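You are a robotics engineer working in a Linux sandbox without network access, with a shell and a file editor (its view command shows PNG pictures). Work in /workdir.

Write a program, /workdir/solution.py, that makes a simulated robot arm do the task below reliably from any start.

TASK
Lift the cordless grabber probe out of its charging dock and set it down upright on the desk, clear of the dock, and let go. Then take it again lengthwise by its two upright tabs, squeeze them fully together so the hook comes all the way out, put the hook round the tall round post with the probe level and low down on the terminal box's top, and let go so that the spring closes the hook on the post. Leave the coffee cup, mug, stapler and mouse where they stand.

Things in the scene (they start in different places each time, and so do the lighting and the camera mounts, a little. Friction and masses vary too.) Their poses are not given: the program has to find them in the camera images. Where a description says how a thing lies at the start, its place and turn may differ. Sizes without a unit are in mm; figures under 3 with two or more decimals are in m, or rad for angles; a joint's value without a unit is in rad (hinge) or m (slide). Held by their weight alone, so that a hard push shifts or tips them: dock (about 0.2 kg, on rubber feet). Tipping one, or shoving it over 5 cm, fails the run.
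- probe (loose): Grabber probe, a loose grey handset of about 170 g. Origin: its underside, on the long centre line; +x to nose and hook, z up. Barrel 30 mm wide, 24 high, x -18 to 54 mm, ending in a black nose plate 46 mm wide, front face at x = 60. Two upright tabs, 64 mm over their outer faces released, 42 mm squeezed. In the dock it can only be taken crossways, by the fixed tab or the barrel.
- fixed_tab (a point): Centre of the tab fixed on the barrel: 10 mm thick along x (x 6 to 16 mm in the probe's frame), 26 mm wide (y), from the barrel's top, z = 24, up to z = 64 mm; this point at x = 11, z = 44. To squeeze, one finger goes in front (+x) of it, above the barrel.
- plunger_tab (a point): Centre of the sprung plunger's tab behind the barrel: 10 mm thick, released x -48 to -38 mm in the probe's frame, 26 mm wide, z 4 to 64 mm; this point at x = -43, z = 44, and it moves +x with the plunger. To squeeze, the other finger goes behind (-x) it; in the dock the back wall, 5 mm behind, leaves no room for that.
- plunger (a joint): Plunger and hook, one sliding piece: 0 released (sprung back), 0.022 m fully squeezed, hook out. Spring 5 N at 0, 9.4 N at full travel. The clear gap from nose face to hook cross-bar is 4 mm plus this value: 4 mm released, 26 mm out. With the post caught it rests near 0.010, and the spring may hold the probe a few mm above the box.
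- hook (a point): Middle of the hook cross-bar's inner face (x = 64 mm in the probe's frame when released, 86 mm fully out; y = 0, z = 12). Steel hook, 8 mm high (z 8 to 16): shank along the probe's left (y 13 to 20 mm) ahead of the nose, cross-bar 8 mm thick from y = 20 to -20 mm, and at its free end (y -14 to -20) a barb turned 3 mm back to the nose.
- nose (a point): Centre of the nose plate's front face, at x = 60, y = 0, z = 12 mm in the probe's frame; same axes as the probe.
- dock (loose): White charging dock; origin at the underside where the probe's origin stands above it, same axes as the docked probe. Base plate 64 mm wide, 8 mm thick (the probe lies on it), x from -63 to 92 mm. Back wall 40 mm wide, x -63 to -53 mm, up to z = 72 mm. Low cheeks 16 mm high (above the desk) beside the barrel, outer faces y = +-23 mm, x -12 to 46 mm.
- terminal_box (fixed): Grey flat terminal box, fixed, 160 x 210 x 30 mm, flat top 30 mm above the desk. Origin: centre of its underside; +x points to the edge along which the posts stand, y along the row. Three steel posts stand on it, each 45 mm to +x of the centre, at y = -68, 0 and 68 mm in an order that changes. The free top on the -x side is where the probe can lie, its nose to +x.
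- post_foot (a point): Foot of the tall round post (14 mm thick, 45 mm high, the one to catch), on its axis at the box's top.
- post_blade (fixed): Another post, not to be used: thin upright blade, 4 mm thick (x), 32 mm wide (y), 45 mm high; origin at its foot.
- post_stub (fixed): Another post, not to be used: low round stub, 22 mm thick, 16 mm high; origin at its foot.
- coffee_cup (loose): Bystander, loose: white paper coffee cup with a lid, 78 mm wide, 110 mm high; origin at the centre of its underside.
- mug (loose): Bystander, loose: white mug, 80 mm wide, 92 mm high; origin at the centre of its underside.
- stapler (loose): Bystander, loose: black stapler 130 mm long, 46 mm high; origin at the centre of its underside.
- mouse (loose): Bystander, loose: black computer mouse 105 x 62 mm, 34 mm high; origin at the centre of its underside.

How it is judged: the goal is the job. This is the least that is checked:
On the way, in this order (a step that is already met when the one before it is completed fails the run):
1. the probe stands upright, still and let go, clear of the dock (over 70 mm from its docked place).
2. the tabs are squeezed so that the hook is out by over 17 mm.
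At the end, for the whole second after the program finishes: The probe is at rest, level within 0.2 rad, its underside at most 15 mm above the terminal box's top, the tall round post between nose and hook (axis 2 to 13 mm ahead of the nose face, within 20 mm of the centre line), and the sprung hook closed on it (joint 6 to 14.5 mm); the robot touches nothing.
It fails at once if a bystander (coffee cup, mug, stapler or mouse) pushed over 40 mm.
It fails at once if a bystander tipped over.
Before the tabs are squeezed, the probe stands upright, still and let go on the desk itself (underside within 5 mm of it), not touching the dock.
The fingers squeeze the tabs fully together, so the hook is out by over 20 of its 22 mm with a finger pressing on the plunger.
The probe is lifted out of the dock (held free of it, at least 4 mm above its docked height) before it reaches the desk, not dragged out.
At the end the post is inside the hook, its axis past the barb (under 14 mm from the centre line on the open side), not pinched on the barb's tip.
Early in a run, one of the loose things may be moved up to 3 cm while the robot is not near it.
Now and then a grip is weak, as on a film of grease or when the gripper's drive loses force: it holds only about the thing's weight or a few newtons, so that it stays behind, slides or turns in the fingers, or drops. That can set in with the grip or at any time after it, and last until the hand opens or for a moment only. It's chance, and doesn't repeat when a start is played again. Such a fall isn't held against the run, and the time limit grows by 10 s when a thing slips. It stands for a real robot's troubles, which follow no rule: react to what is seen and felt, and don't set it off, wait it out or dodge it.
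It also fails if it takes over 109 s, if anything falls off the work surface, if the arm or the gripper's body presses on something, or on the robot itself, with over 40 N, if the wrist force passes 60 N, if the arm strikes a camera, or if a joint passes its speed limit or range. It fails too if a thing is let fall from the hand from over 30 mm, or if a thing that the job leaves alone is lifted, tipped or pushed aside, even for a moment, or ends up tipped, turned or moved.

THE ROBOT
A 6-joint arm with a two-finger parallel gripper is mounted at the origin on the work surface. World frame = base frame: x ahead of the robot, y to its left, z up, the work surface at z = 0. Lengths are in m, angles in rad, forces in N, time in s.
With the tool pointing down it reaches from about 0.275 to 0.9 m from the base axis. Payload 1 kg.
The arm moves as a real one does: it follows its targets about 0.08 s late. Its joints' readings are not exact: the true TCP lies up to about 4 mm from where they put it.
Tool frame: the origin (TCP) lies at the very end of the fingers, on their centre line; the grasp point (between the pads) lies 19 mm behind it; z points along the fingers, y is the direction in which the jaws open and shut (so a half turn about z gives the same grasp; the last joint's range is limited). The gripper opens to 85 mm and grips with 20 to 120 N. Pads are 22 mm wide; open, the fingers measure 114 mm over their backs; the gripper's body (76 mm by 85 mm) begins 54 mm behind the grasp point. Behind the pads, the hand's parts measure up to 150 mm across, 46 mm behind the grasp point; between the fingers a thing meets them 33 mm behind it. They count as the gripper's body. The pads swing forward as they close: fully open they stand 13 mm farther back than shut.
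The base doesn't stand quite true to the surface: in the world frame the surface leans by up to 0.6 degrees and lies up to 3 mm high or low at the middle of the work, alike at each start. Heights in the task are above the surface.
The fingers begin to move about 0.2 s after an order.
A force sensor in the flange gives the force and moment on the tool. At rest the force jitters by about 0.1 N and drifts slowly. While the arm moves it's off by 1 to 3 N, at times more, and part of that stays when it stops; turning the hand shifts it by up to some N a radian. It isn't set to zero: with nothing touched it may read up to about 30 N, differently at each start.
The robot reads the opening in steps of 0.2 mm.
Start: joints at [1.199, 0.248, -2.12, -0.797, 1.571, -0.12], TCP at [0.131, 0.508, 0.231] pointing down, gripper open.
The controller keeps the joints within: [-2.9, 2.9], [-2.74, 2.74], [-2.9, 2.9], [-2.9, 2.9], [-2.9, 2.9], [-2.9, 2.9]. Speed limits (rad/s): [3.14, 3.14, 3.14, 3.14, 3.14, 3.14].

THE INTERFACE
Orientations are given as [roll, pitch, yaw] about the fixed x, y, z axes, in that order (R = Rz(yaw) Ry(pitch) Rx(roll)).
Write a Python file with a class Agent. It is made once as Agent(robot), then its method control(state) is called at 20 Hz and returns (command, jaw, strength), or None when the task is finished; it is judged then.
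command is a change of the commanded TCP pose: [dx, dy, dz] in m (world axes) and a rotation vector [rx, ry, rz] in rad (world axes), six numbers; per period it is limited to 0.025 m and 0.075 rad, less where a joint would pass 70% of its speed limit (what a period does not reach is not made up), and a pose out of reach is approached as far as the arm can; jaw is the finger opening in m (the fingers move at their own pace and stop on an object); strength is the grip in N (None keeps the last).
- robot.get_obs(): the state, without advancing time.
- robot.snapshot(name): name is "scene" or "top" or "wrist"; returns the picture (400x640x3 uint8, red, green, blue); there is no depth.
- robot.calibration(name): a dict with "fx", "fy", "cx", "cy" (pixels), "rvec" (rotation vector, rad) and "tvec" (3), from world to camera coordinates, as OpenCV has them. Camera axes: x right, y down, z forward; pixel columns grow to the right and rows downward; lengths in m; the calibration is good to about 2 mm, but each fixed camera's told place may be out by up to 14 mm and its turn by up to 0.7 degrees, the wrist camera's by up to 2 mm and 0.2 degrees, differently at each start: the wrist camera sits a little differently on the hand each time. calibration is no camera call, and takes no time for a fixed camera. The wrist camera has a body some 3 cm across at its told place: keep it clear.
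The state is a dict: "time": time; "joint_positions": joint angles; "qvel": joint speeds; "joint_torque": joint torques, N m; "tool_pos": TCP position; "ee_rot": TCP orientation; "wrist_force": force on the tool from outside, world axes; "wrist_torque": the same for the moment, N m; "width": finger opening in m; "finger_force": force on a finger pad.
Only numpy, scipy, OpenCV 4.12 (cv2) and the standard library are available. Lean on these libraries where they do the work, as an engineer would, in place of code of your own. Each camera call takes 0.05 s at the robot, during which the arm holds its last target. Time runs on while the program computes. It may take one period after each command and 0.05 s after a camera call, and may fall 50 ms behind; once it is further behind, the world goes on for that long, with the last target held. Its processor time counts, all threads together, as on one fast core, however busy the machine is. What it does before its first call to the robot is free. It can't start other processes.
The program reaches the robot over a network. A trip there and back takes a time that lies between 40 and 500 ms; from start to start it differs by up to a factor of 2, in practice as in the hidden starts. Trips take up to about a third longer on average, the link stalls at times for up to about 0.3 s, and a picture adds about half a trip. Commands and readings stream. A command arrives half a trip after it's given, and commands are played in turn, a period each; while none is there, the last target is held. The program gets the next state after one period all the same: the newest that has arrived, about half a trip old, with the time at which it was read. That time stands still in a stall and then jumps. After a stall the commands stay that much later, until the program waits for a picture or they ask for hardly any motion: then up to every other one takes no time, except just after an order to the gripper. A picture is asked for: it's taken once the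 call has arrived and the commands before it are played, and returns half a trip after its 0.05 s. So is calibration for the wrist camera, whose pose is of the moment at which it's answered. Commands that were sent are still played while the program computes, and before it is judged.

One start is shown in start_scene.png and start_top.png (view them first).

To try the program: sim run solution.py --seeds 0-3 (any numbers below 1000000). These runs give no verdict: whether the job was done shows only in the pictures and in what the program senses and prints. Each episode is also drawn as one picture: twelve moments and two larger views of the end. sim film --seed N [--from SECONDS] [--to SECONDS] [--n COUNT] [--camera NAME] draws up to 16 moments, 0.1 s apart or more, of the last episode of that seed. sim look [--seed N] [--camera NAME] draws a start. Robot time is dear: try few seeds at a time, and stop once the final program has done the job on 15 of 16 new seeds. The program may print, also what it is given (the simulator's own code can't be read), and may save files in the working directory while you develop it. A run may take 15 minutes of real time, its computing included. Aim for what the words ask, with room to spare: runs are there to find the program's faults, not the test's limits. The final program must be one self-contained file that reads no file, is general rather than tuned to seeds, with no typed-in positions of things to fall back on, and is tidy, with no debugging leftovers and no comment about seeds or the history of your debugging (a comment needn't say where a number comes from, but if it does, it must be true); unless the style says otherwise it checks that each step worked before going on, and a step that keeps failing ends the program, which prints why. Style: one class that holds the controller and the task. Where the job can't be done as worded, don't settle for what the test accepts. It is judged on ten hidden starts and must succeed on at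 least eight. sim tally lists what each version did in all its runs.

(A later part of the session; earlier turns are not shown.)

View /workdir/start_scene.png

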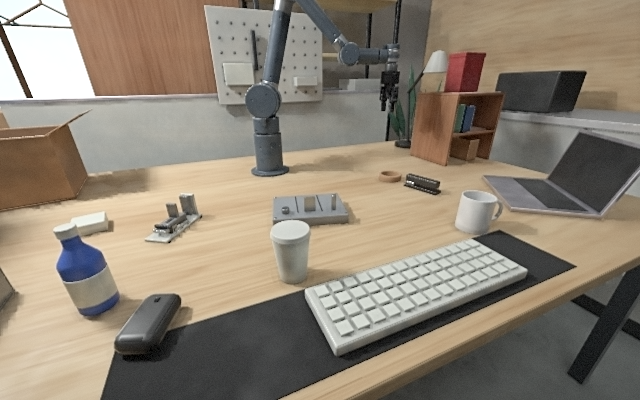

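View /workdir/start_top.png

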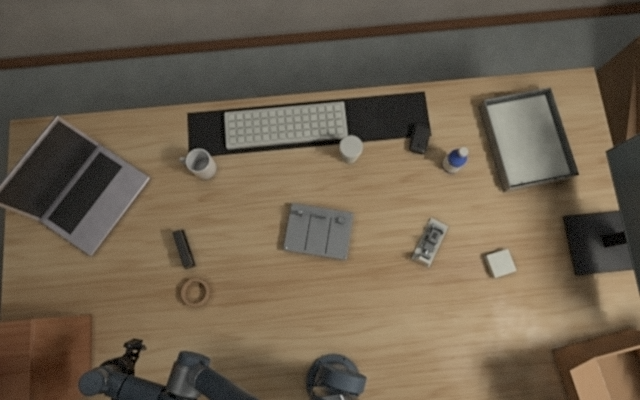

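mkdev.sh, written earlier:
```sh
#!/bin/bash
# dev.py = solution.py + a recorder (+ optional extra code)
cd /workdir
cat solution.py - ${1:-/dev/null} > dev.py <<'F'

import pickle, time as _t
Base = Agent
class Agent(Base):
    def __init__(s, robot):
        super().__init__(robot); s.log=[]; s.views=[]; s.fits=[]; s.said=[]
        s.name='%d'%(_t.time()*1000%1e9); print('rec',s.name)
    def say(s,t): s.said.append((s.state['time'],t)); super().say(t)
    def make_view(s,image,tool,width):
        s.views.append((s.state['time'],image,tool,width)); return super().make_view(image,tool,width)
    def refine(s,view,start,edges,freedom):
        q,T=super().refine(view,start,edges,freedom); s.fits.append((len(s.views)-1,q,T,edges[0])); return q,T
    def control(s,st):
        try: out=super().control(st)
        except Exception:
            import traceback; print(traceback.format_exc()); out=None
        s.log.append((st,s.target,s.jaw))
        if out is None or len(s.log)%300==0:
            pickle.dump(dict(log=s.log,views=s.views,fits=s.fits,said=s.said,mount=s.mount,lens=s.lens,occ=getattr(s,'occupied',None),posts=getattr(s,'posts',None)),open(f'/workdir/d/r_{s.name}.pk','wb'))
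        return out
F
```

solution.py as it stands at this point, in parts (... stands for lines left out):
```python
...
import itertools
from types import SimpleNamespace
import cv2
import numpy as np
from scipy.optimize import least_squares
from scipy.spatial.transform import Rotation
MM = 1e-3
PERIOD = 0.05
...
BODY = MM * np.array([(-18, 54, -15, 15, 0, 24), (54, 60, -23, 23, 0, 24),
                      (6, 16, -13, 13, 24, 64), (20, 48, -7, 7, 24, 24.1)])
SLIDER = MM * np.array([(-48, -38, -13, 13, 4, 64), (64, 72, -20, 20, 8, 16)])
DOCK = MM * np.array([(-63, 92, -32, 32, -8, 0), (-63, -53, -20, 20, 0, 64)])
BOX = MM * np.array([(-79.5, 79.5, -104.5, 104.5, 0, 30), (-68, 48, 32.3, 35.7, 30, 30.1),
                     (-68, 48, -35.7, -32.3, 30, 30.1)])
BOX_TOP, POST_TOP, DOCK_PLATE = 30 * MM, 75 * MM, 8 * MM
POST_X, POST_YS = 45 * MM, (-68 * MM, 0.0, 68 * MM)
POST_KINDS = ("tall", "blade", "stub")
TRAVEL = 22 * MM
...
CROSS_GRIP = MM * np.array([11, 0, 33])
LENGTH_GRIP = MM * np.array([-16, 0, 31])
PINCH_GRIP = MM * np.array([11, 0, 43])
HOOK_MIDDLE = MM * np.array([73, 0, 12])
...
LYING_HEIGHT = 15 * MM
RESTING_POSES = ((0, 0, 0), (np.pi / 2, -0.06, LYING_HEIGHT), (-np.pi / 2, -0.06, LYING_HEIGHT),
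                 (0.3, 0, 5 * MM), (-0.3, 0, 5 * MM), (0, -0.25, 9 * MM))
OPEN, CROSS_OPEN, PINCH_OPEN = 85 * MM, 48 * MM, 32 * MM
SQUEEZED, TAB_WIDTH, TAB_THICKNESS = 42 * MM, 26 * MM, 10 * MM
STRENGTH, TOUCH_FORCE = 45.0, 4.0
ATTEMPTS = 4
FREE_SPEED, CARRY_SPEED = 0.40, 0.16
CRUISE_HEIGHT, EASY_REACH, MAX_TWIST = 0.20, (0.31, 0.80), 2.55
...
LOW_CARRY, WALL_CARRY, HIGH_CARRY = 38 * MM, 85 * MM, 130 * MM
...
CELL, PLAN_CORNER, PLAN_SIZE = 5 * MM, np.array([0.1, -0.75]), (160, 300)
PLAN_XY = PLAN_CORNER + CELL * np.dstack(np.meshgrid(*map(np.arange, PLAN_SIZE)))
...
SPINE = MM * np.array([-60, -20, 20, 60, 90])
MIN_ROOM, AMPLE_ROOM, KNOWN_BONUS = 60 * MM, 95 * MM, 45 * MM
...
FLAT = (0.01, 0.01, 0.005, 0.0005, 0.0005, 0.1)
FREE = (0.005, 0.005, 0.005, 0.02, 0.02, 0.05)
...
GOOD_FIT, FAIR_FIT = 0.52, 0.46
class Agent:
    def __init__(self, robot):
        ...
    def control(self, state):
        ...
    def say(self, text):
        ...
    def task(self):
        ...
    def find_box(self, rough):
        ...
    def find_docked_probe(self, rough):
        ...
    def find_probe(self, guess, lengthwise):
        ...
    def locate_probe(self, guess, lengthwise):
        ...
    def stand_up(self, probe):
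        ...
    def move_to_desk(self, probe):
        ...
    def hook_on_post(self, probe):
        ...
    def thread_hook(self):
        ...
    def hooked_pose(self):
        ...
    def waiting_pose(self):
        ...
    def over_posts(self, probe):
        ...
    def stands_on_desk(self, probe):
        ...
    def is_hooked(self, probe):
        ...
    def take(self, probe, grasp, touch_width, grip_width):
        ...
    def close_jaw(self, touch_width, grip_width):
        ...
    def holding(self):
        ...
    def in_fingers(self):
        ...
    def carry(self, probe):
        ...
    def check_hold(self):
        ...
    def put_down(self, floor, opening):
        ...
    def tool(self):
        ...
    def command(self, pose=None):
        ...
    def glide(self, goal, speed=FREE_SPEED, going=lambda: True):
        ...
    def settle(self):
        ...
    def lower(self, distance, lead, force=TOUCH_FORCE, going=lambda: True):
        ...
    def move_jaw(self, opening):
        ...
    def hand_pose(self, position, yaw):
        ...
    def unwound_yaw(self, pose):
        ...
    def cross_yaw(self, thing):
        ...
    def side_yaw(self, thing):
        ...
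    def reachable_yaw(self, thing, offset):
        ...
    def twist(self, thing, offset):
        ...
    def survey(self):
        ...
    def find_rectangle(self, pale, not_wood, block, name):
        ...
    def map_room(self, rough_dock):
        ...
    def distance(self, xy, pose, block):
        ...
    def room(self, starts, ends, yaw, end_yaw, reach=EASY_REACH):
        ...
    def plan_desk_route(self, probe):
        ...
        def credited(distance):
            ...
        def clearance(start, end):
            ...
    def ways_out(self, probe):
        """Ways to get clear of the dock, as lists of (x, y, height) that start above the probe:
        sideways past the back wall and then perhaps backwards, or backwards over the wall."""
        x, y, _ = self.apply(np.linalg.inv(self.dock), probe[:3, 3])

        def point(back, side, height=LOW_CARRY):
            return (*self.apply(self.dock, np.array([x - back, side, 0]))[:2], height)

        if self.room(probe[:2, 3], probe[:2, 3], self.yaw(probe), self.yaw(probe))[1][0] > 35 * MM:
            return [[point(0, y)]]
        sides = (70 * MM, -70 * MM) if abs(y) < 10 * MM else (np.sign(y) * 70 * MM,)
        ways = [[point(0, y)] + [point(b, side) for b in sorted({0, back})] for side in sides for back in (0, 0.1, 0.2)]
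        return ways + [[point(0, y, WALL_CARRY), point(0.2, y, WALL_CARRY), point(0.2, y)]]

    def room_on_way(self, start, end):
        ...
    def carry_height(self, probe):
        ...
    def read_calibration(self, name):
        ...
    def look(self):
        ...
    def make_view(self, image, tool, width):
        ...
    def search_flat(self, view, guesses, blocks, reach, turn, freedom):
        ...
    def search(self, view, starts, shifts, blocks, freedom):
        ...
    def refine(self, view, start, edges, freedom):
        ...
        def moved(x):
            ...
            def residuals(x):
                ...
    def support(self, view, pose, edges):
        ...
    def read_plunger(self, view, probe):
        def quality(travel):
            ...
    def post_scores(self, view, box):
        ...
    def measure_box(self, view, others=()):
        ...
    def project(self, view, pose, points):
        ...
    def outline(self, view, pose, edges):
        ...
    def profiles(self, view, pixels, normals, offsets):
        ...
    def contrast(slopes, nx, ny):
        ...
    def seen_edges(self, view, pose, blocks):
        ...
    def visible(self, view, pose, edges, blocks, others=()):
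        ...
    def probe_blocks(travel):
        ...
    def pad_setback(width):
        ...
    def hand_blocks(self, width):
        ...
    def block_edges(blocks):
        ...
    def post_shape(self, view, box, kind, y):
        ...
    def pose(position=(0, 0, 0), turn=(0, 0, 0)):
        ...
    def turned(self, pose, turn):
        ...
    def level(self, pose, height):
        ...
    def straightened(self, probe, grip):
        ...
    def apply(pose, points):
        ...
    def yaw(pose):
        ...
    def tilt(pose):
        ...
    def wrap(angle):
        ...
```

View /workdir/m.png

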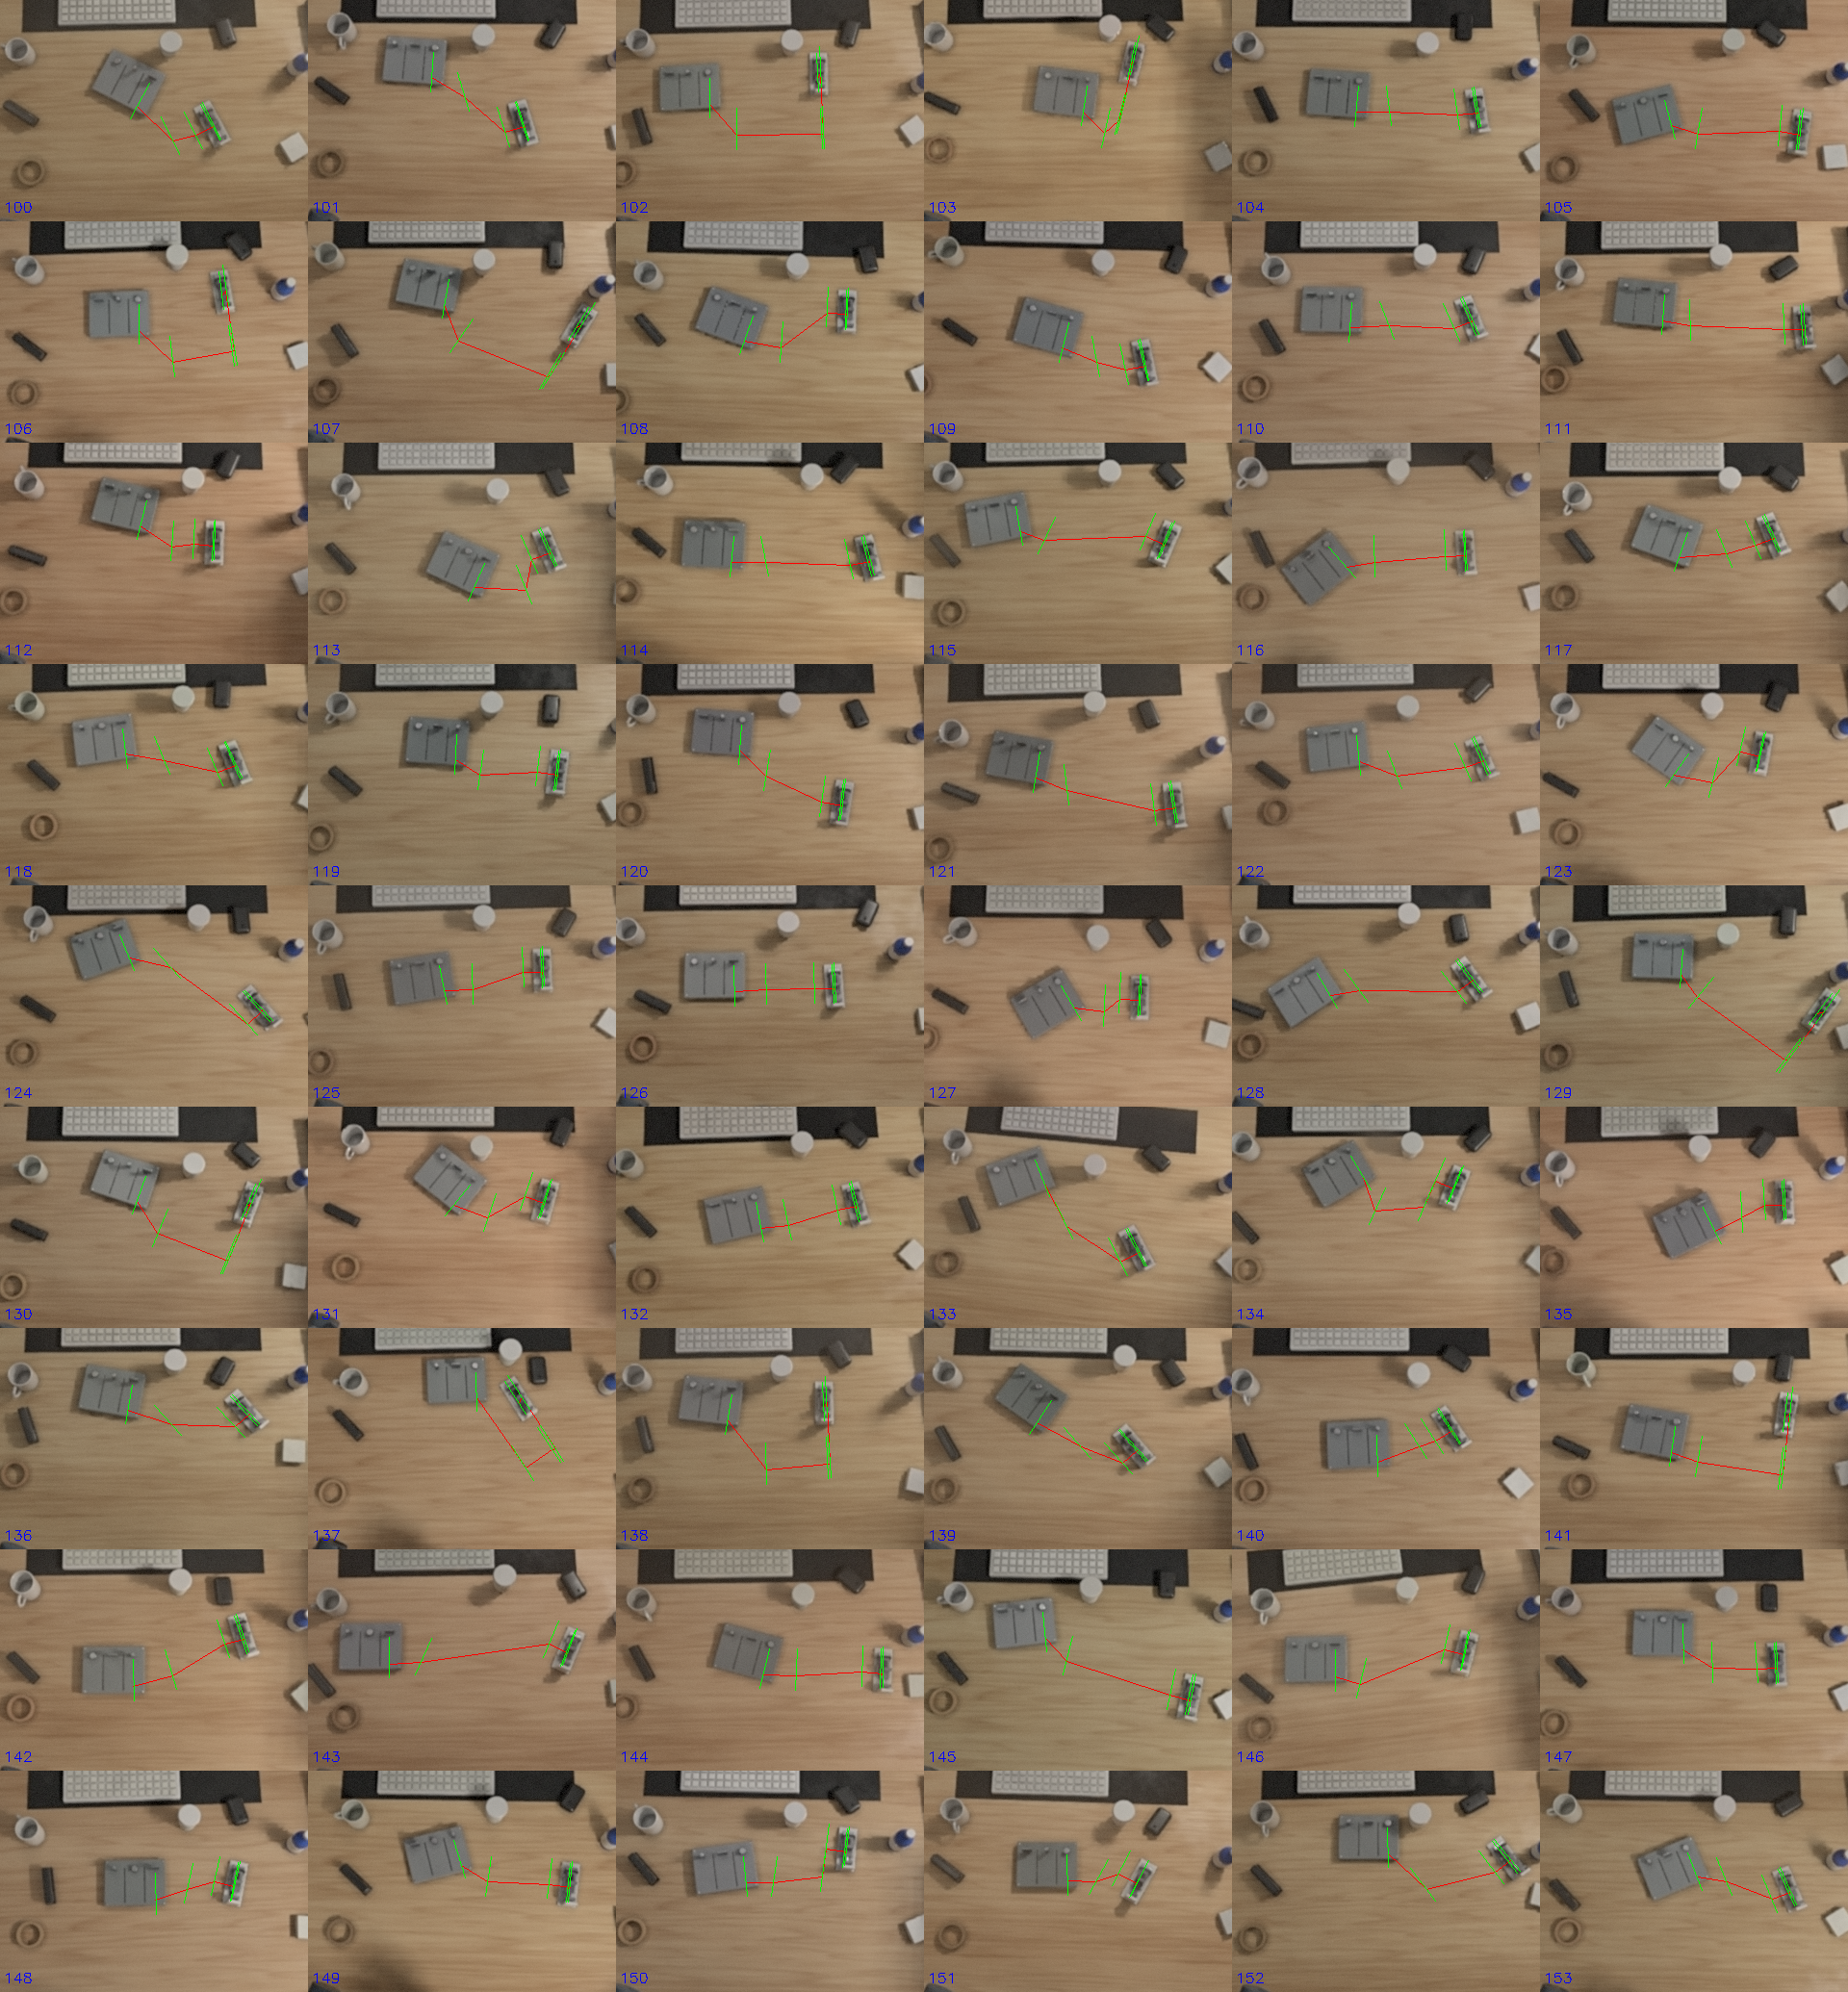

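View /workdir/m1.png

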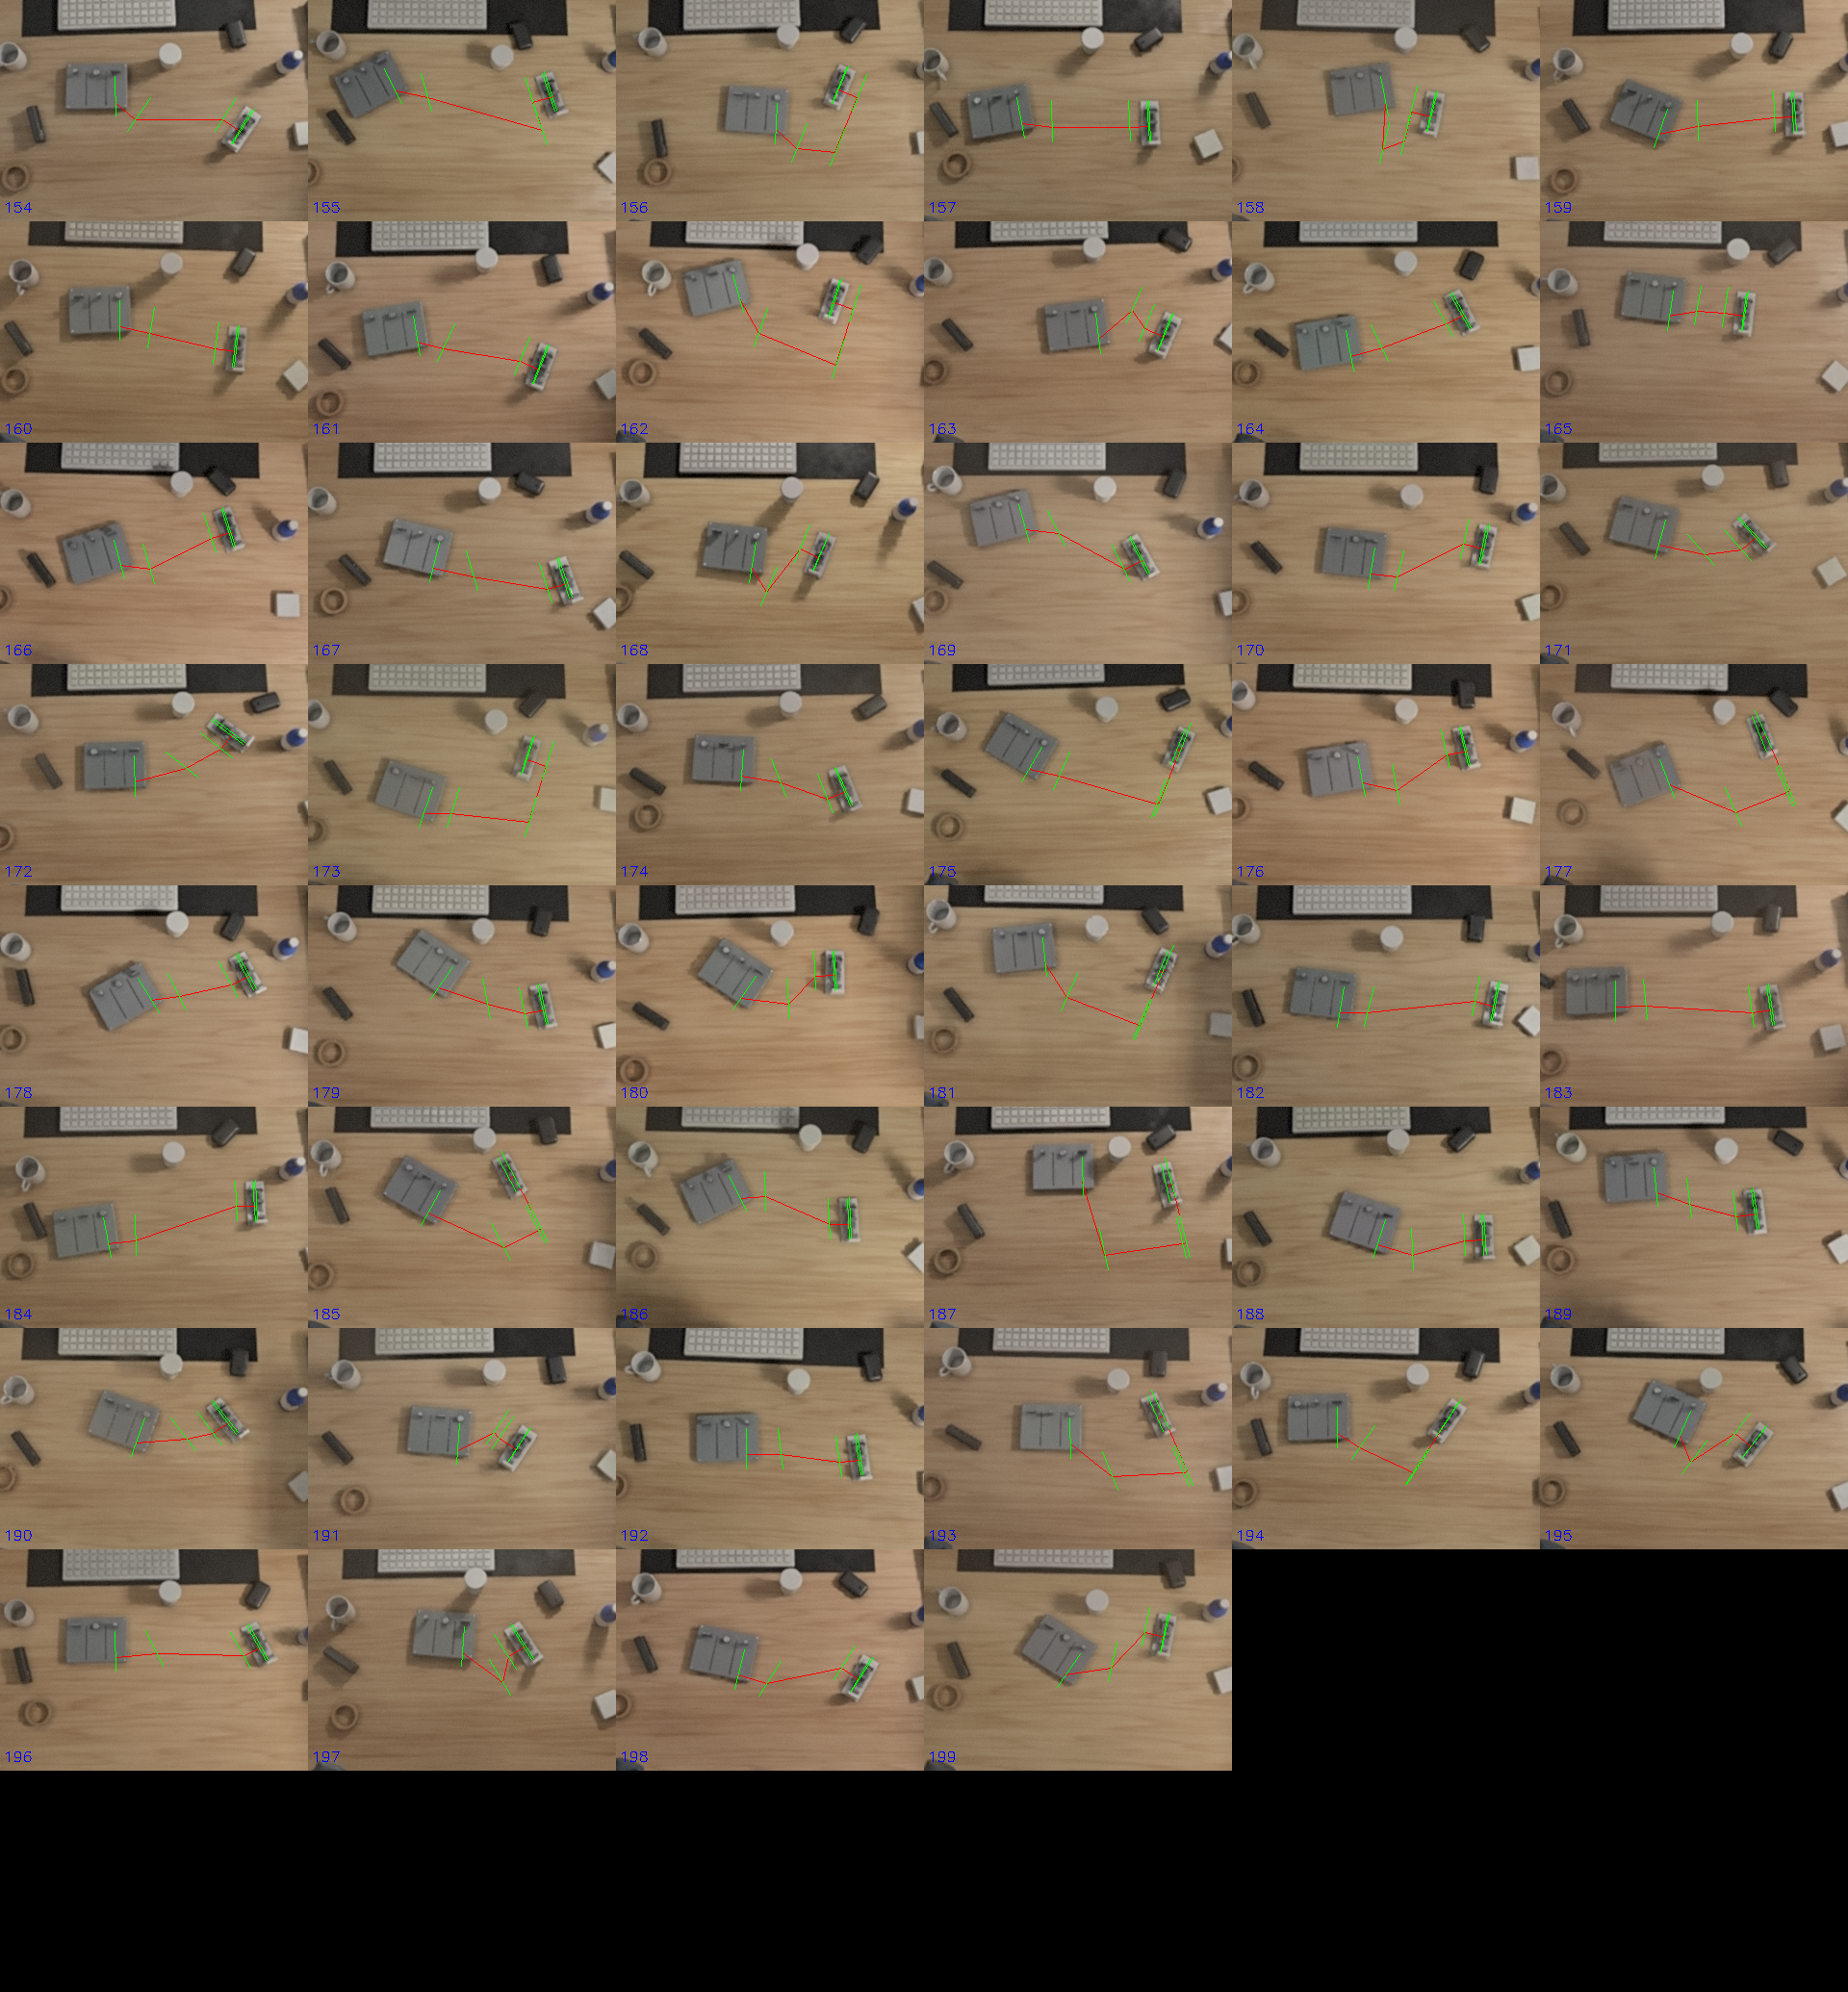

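```bash
cd /workdir; python3 - <<'E'
s=open('solution.py').read()
a="return ways + [[point(0, y, WALL_CARRY), point"
assert a in s
s=s.replace(a,"return ways + [[point(-4 * MM, y, WALL_CARRY), point")
open('solution.py','w').write(s)
E
./mkdev.sh; sim run dev.py --seeds 107,137,103,172 > o3.txt; cat o3.txt
cat > cmp.py <<'E'
import cv2,numpy as np,sys,re,subprocess
T=[]
for seed,p in re.findall(r'seed (\d+) drawn, picture: (\S+)',open(sys.argv[1]).read()):
    f=cv2.imread(p);h=f.shape[0];w=f[675:,:600];e=f[675:,600:]
    s=cv2.imread(subprocess.run(['sim','look','--seed',seed,'--camera','top'],capture_output=True,text=True).stdout.split()[1])
    s=cv2.resize(s[:,53:587],(600,450))
    row=np.hstack([s[90:370,100:540],e[90:370,100:540],w[110:390,140:540]]);cv2.putText(row,seed,(3,270),0,.6,(255,0,0),2);T.append(row)
cv2.imwrite('m.png',np.vstack(T))
E
python3 cmp.py o3.txt
```

View /workdir/m.png

```text
seed 107: ran (51.45 s, 2.07 s of it while the program computed)
  peaks (forces smoothed over 0.04 s; joint_speed as a share of its limit): {'wrist_N': 15.34, 'joint_speed': 0.37}
  printed:
    rec 21400528940
      4.4 s  box fit 0.84, tall post at y = -68 mm, margin 0.63
      7.9 s  dock fit 0.72
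      9.3 s  probe fit 0.69, tilt 0.01
      9.3 s  the best low route has 21 mm of room
     14.2 s  gripped at 25.2 mm with 45 N
     16.2 s  in hand: fit 0.77, off by 1.0 mm, tilt 0.00, opening 25.2 mm
     21.9 s  in hand: fit 0.77, off by 0.3 mm, tilt 0.01, opening 25.2 mm
     24.7 s  touched down
     28.9 s  probe fit 0.71, tilt 0.02
     28.9 s  the probe stands on the desk
     34.3 s  gripped at 40.7 mm with 46 N
     35.8 s  in hand: fit 0.74, off by 1.9 mm, tilt 0.02, opening 40.5 mm
     38.0 s  in hand: fit 0.68, off by 2.1 mm, tilt 0.01, opening 40.5 mm
     38.0 s  hook to post [ 34.   -6.7 -50.6] mm
     39.2 s  in hand: fit 0.70, off by 2.1 mm, tilt 0.01, opening 40.5 mm
     39.2 s  hook to post [ -0.3  -1.3 -51.3] mm
     45.1 s  in hand: fit 0.64, off by 1.5 mm, tilt 0.01, opening 40.5 mm
     46.9 s  touched down
     49.8 s  probe fit 0.63, tilt 0.03
     49.8 s  post at [64.6  2.2  3.2] mm in the probe's frame, plunger at 8 mm
     49.8 s  done: the hook is closed on the tall post
seed 137: ran (54.74 s, 2.27 s of it while the program computed)
  peaks (forces smoothed over 0.04 s; joint_speed as a share of its limit): {'wrist_N': 18.71, 'joint_speed': 0.38}
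  printed:
    rec 21400626206
      4.5 s  box fit 0.82, tall post at y = 68 mm, margin 0.71
      6.8 s  dock fit 0.77
      8.2 s  probe fit 0.70, tilt 0.06
      8.2 s  the best low route has 92 mm of room
     12.9 s  gripped at 25.2 mm with 45 N
     14.5 s  in hand: fit 0.78, off by 4.1 mm, tilt 0.07, opening 25.2 mm
     19.1 s  in hand: fit 0.80, off by 4.7 mm, tilt 0.08, opening 25.2 mm
     22.7 s  touched down
     26.8 s  probe fit 0.70, tilt 0.03
     26.8 s  the probe stands on the desk
     31.9 s  gripped at 40.7 mm with 46 N
     33.4 s  in hand: fit 0.70, off by 0.7 mm, tilt 0.02, opening 40.7 mm
     38.0 s  in hand: fit 0.65, off by 0.8 mm, tilt 0.03, opening 40.7 mm
     38.0 s  hook to post [ 34.   -1.8 -51.3] mm
     39.2 s  in hand: fit 0.66, off by 1.8 mm, tilt 0.04, opening 40.7 mm
     39.2 s  hook to post [  0.4  -1.1 -50.9] mm
     44.8 s  in hand: fit 0.60, off by 1.1 mm, tilt 0.06, opening 40.7 mm
     46.6 s  touched down
     53.0 s  probe fit 0.60, tilt 0.02
     53.0 s  post at [66.5  2.2  0.7] mm in the probe's frame, plunger at 9 mm
     53.0 s  done: the hook is closed on the tall post
seed 103: ran (48.37 s, 2.15 s of it while the program computed)
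  peaks (forces smoothed over 0.04 s; joint_speed as a share of its limit): {'wrist_N': 20.31, 'joint_speed': 0.38}
  printed:
    rec 21400470280
      4.1 s  box fit 0.79, tall post at y = -68 mm, margin 0.62
      7.2 s  dock fit 0.68
      8.7 s  probe fit 0.69, tilt 0.02
      8.7 s  the best low route has 92 mm of room
     13.5 s  gripped at 25.2 mm with 45 N
     15.0 s  in hand: fit 0.71, off by 2.2 mm, tilt 0.04, opening 25.2 mm
     18.9 s  in hand: fit 0.72, off by 1.8 mm, tilt 0.03, opening 25.2 mm
     21.7 s  touched down
     25.9 s  probe fit 0.64, tilt 0.01
     25.9 s  the probe stands on the desk
     31.1 s  gripped at 40.7 mm with 46 N
     32.8 s  in hand: fit 0.67, off by 1.0 mm, tilt 0.01, opening 40.7 mm
     34.9 s  in hand: fit 0.65, off by 1.0 mm, tilt 0.00, opening 40.7 mm
     34.9 s  hook to post [ 34.4  -4.3 -50.9] mm
     36.2 s  in hand: fit 0.67, off by 1.0 mm, tilt 0.01, opening 40.7 mm
     36.2 s  hook to post [  0.5   0.2 -51.1] mm
     42.0 s  in hand: fit 0.63, off by 1.0 mm, tilt 0.00, opening 40.7 mm
     43.7 s  touched down
     46.7 s  probe fit 0.58, tilt 0.02
     46.7 s  post at [65.2  0.9  4.1] mm in the probe's frame, plunger at 8 mm
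     46.7 s  done: the hook is closed on the tall post
seed 172: ran (47.38 s, 2.25 s of it while the program computed)
  peaks (forces smoothed over 0.04 s; joint_speed as a share of its limit): {'wrist_N': 12.99, 'joint_speed': 0.38}
  printed:
    rec 21400467620
      3.6 s  box fit 0.81, tall post at y = 0 mm, margin 0.60
      6.1 s  dock fit 0.74
      7.5 s  probe fit 0.69, tilt 0.02
      7.5 s  the best low route has 79 mm of room
     11.6 s  gripped at 25.2 mm with 45 N
     12.6 s  in hand: fit 0.76, off by 3.3 mm, tilt 0.04, opening 25.2 mm
     15.5 s  in hand: fit 0.77, off by 4.2 mm, tilt 0.06, opening 25.2 mm
     18.7 s  touched down
     22.7 s  probe fit 0.70, tilt 0.03
     22.7 s  the probe stands on the desk
     27.3 s  gripped at 40.7 mm with 46 N
     28.8 s  in hand: fit 0.67, off by 1.0 mm, tilt 0.04, opening 40.7 mm
     31.9 s  in hand: fit 0.64, off by 1.1 mm, tilt 0.02, opening 40.7 mm
     31.9 s  hook to post [ 36.8   3.3 -49.5] mm
     33.1 s  in hand: fit 0.63, off by 0.6 mm, tilt 0.01, opening 40.7 mm
     33.1 s  hook to post [  0.6  -0.5 -51. ] mm
     38.1 s  in hand: fit 0.64, off by 0.9 mm, tilt 0.03, opening 40.7 mm
     39.4 s  touched down
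     45.8 s  probe fit 0.58, tilt 0.02
     45.8 s  post at [65.8  2.2  0. ] mm in the probe's frame, plunger at 9 mm
     45.8 s  done: the hook is closed on the tall post
seed 103 drawn, picture: /workdir/pics/film_37_103.png
seed 107 drawn, picture: /workdir/pics/film_37_107.png
seed 137 drawn, picture: /workdir/pics/film_37_137.png
seed 172 drawn, picture: /workdir/pics/film_37_172.png
4 run
```

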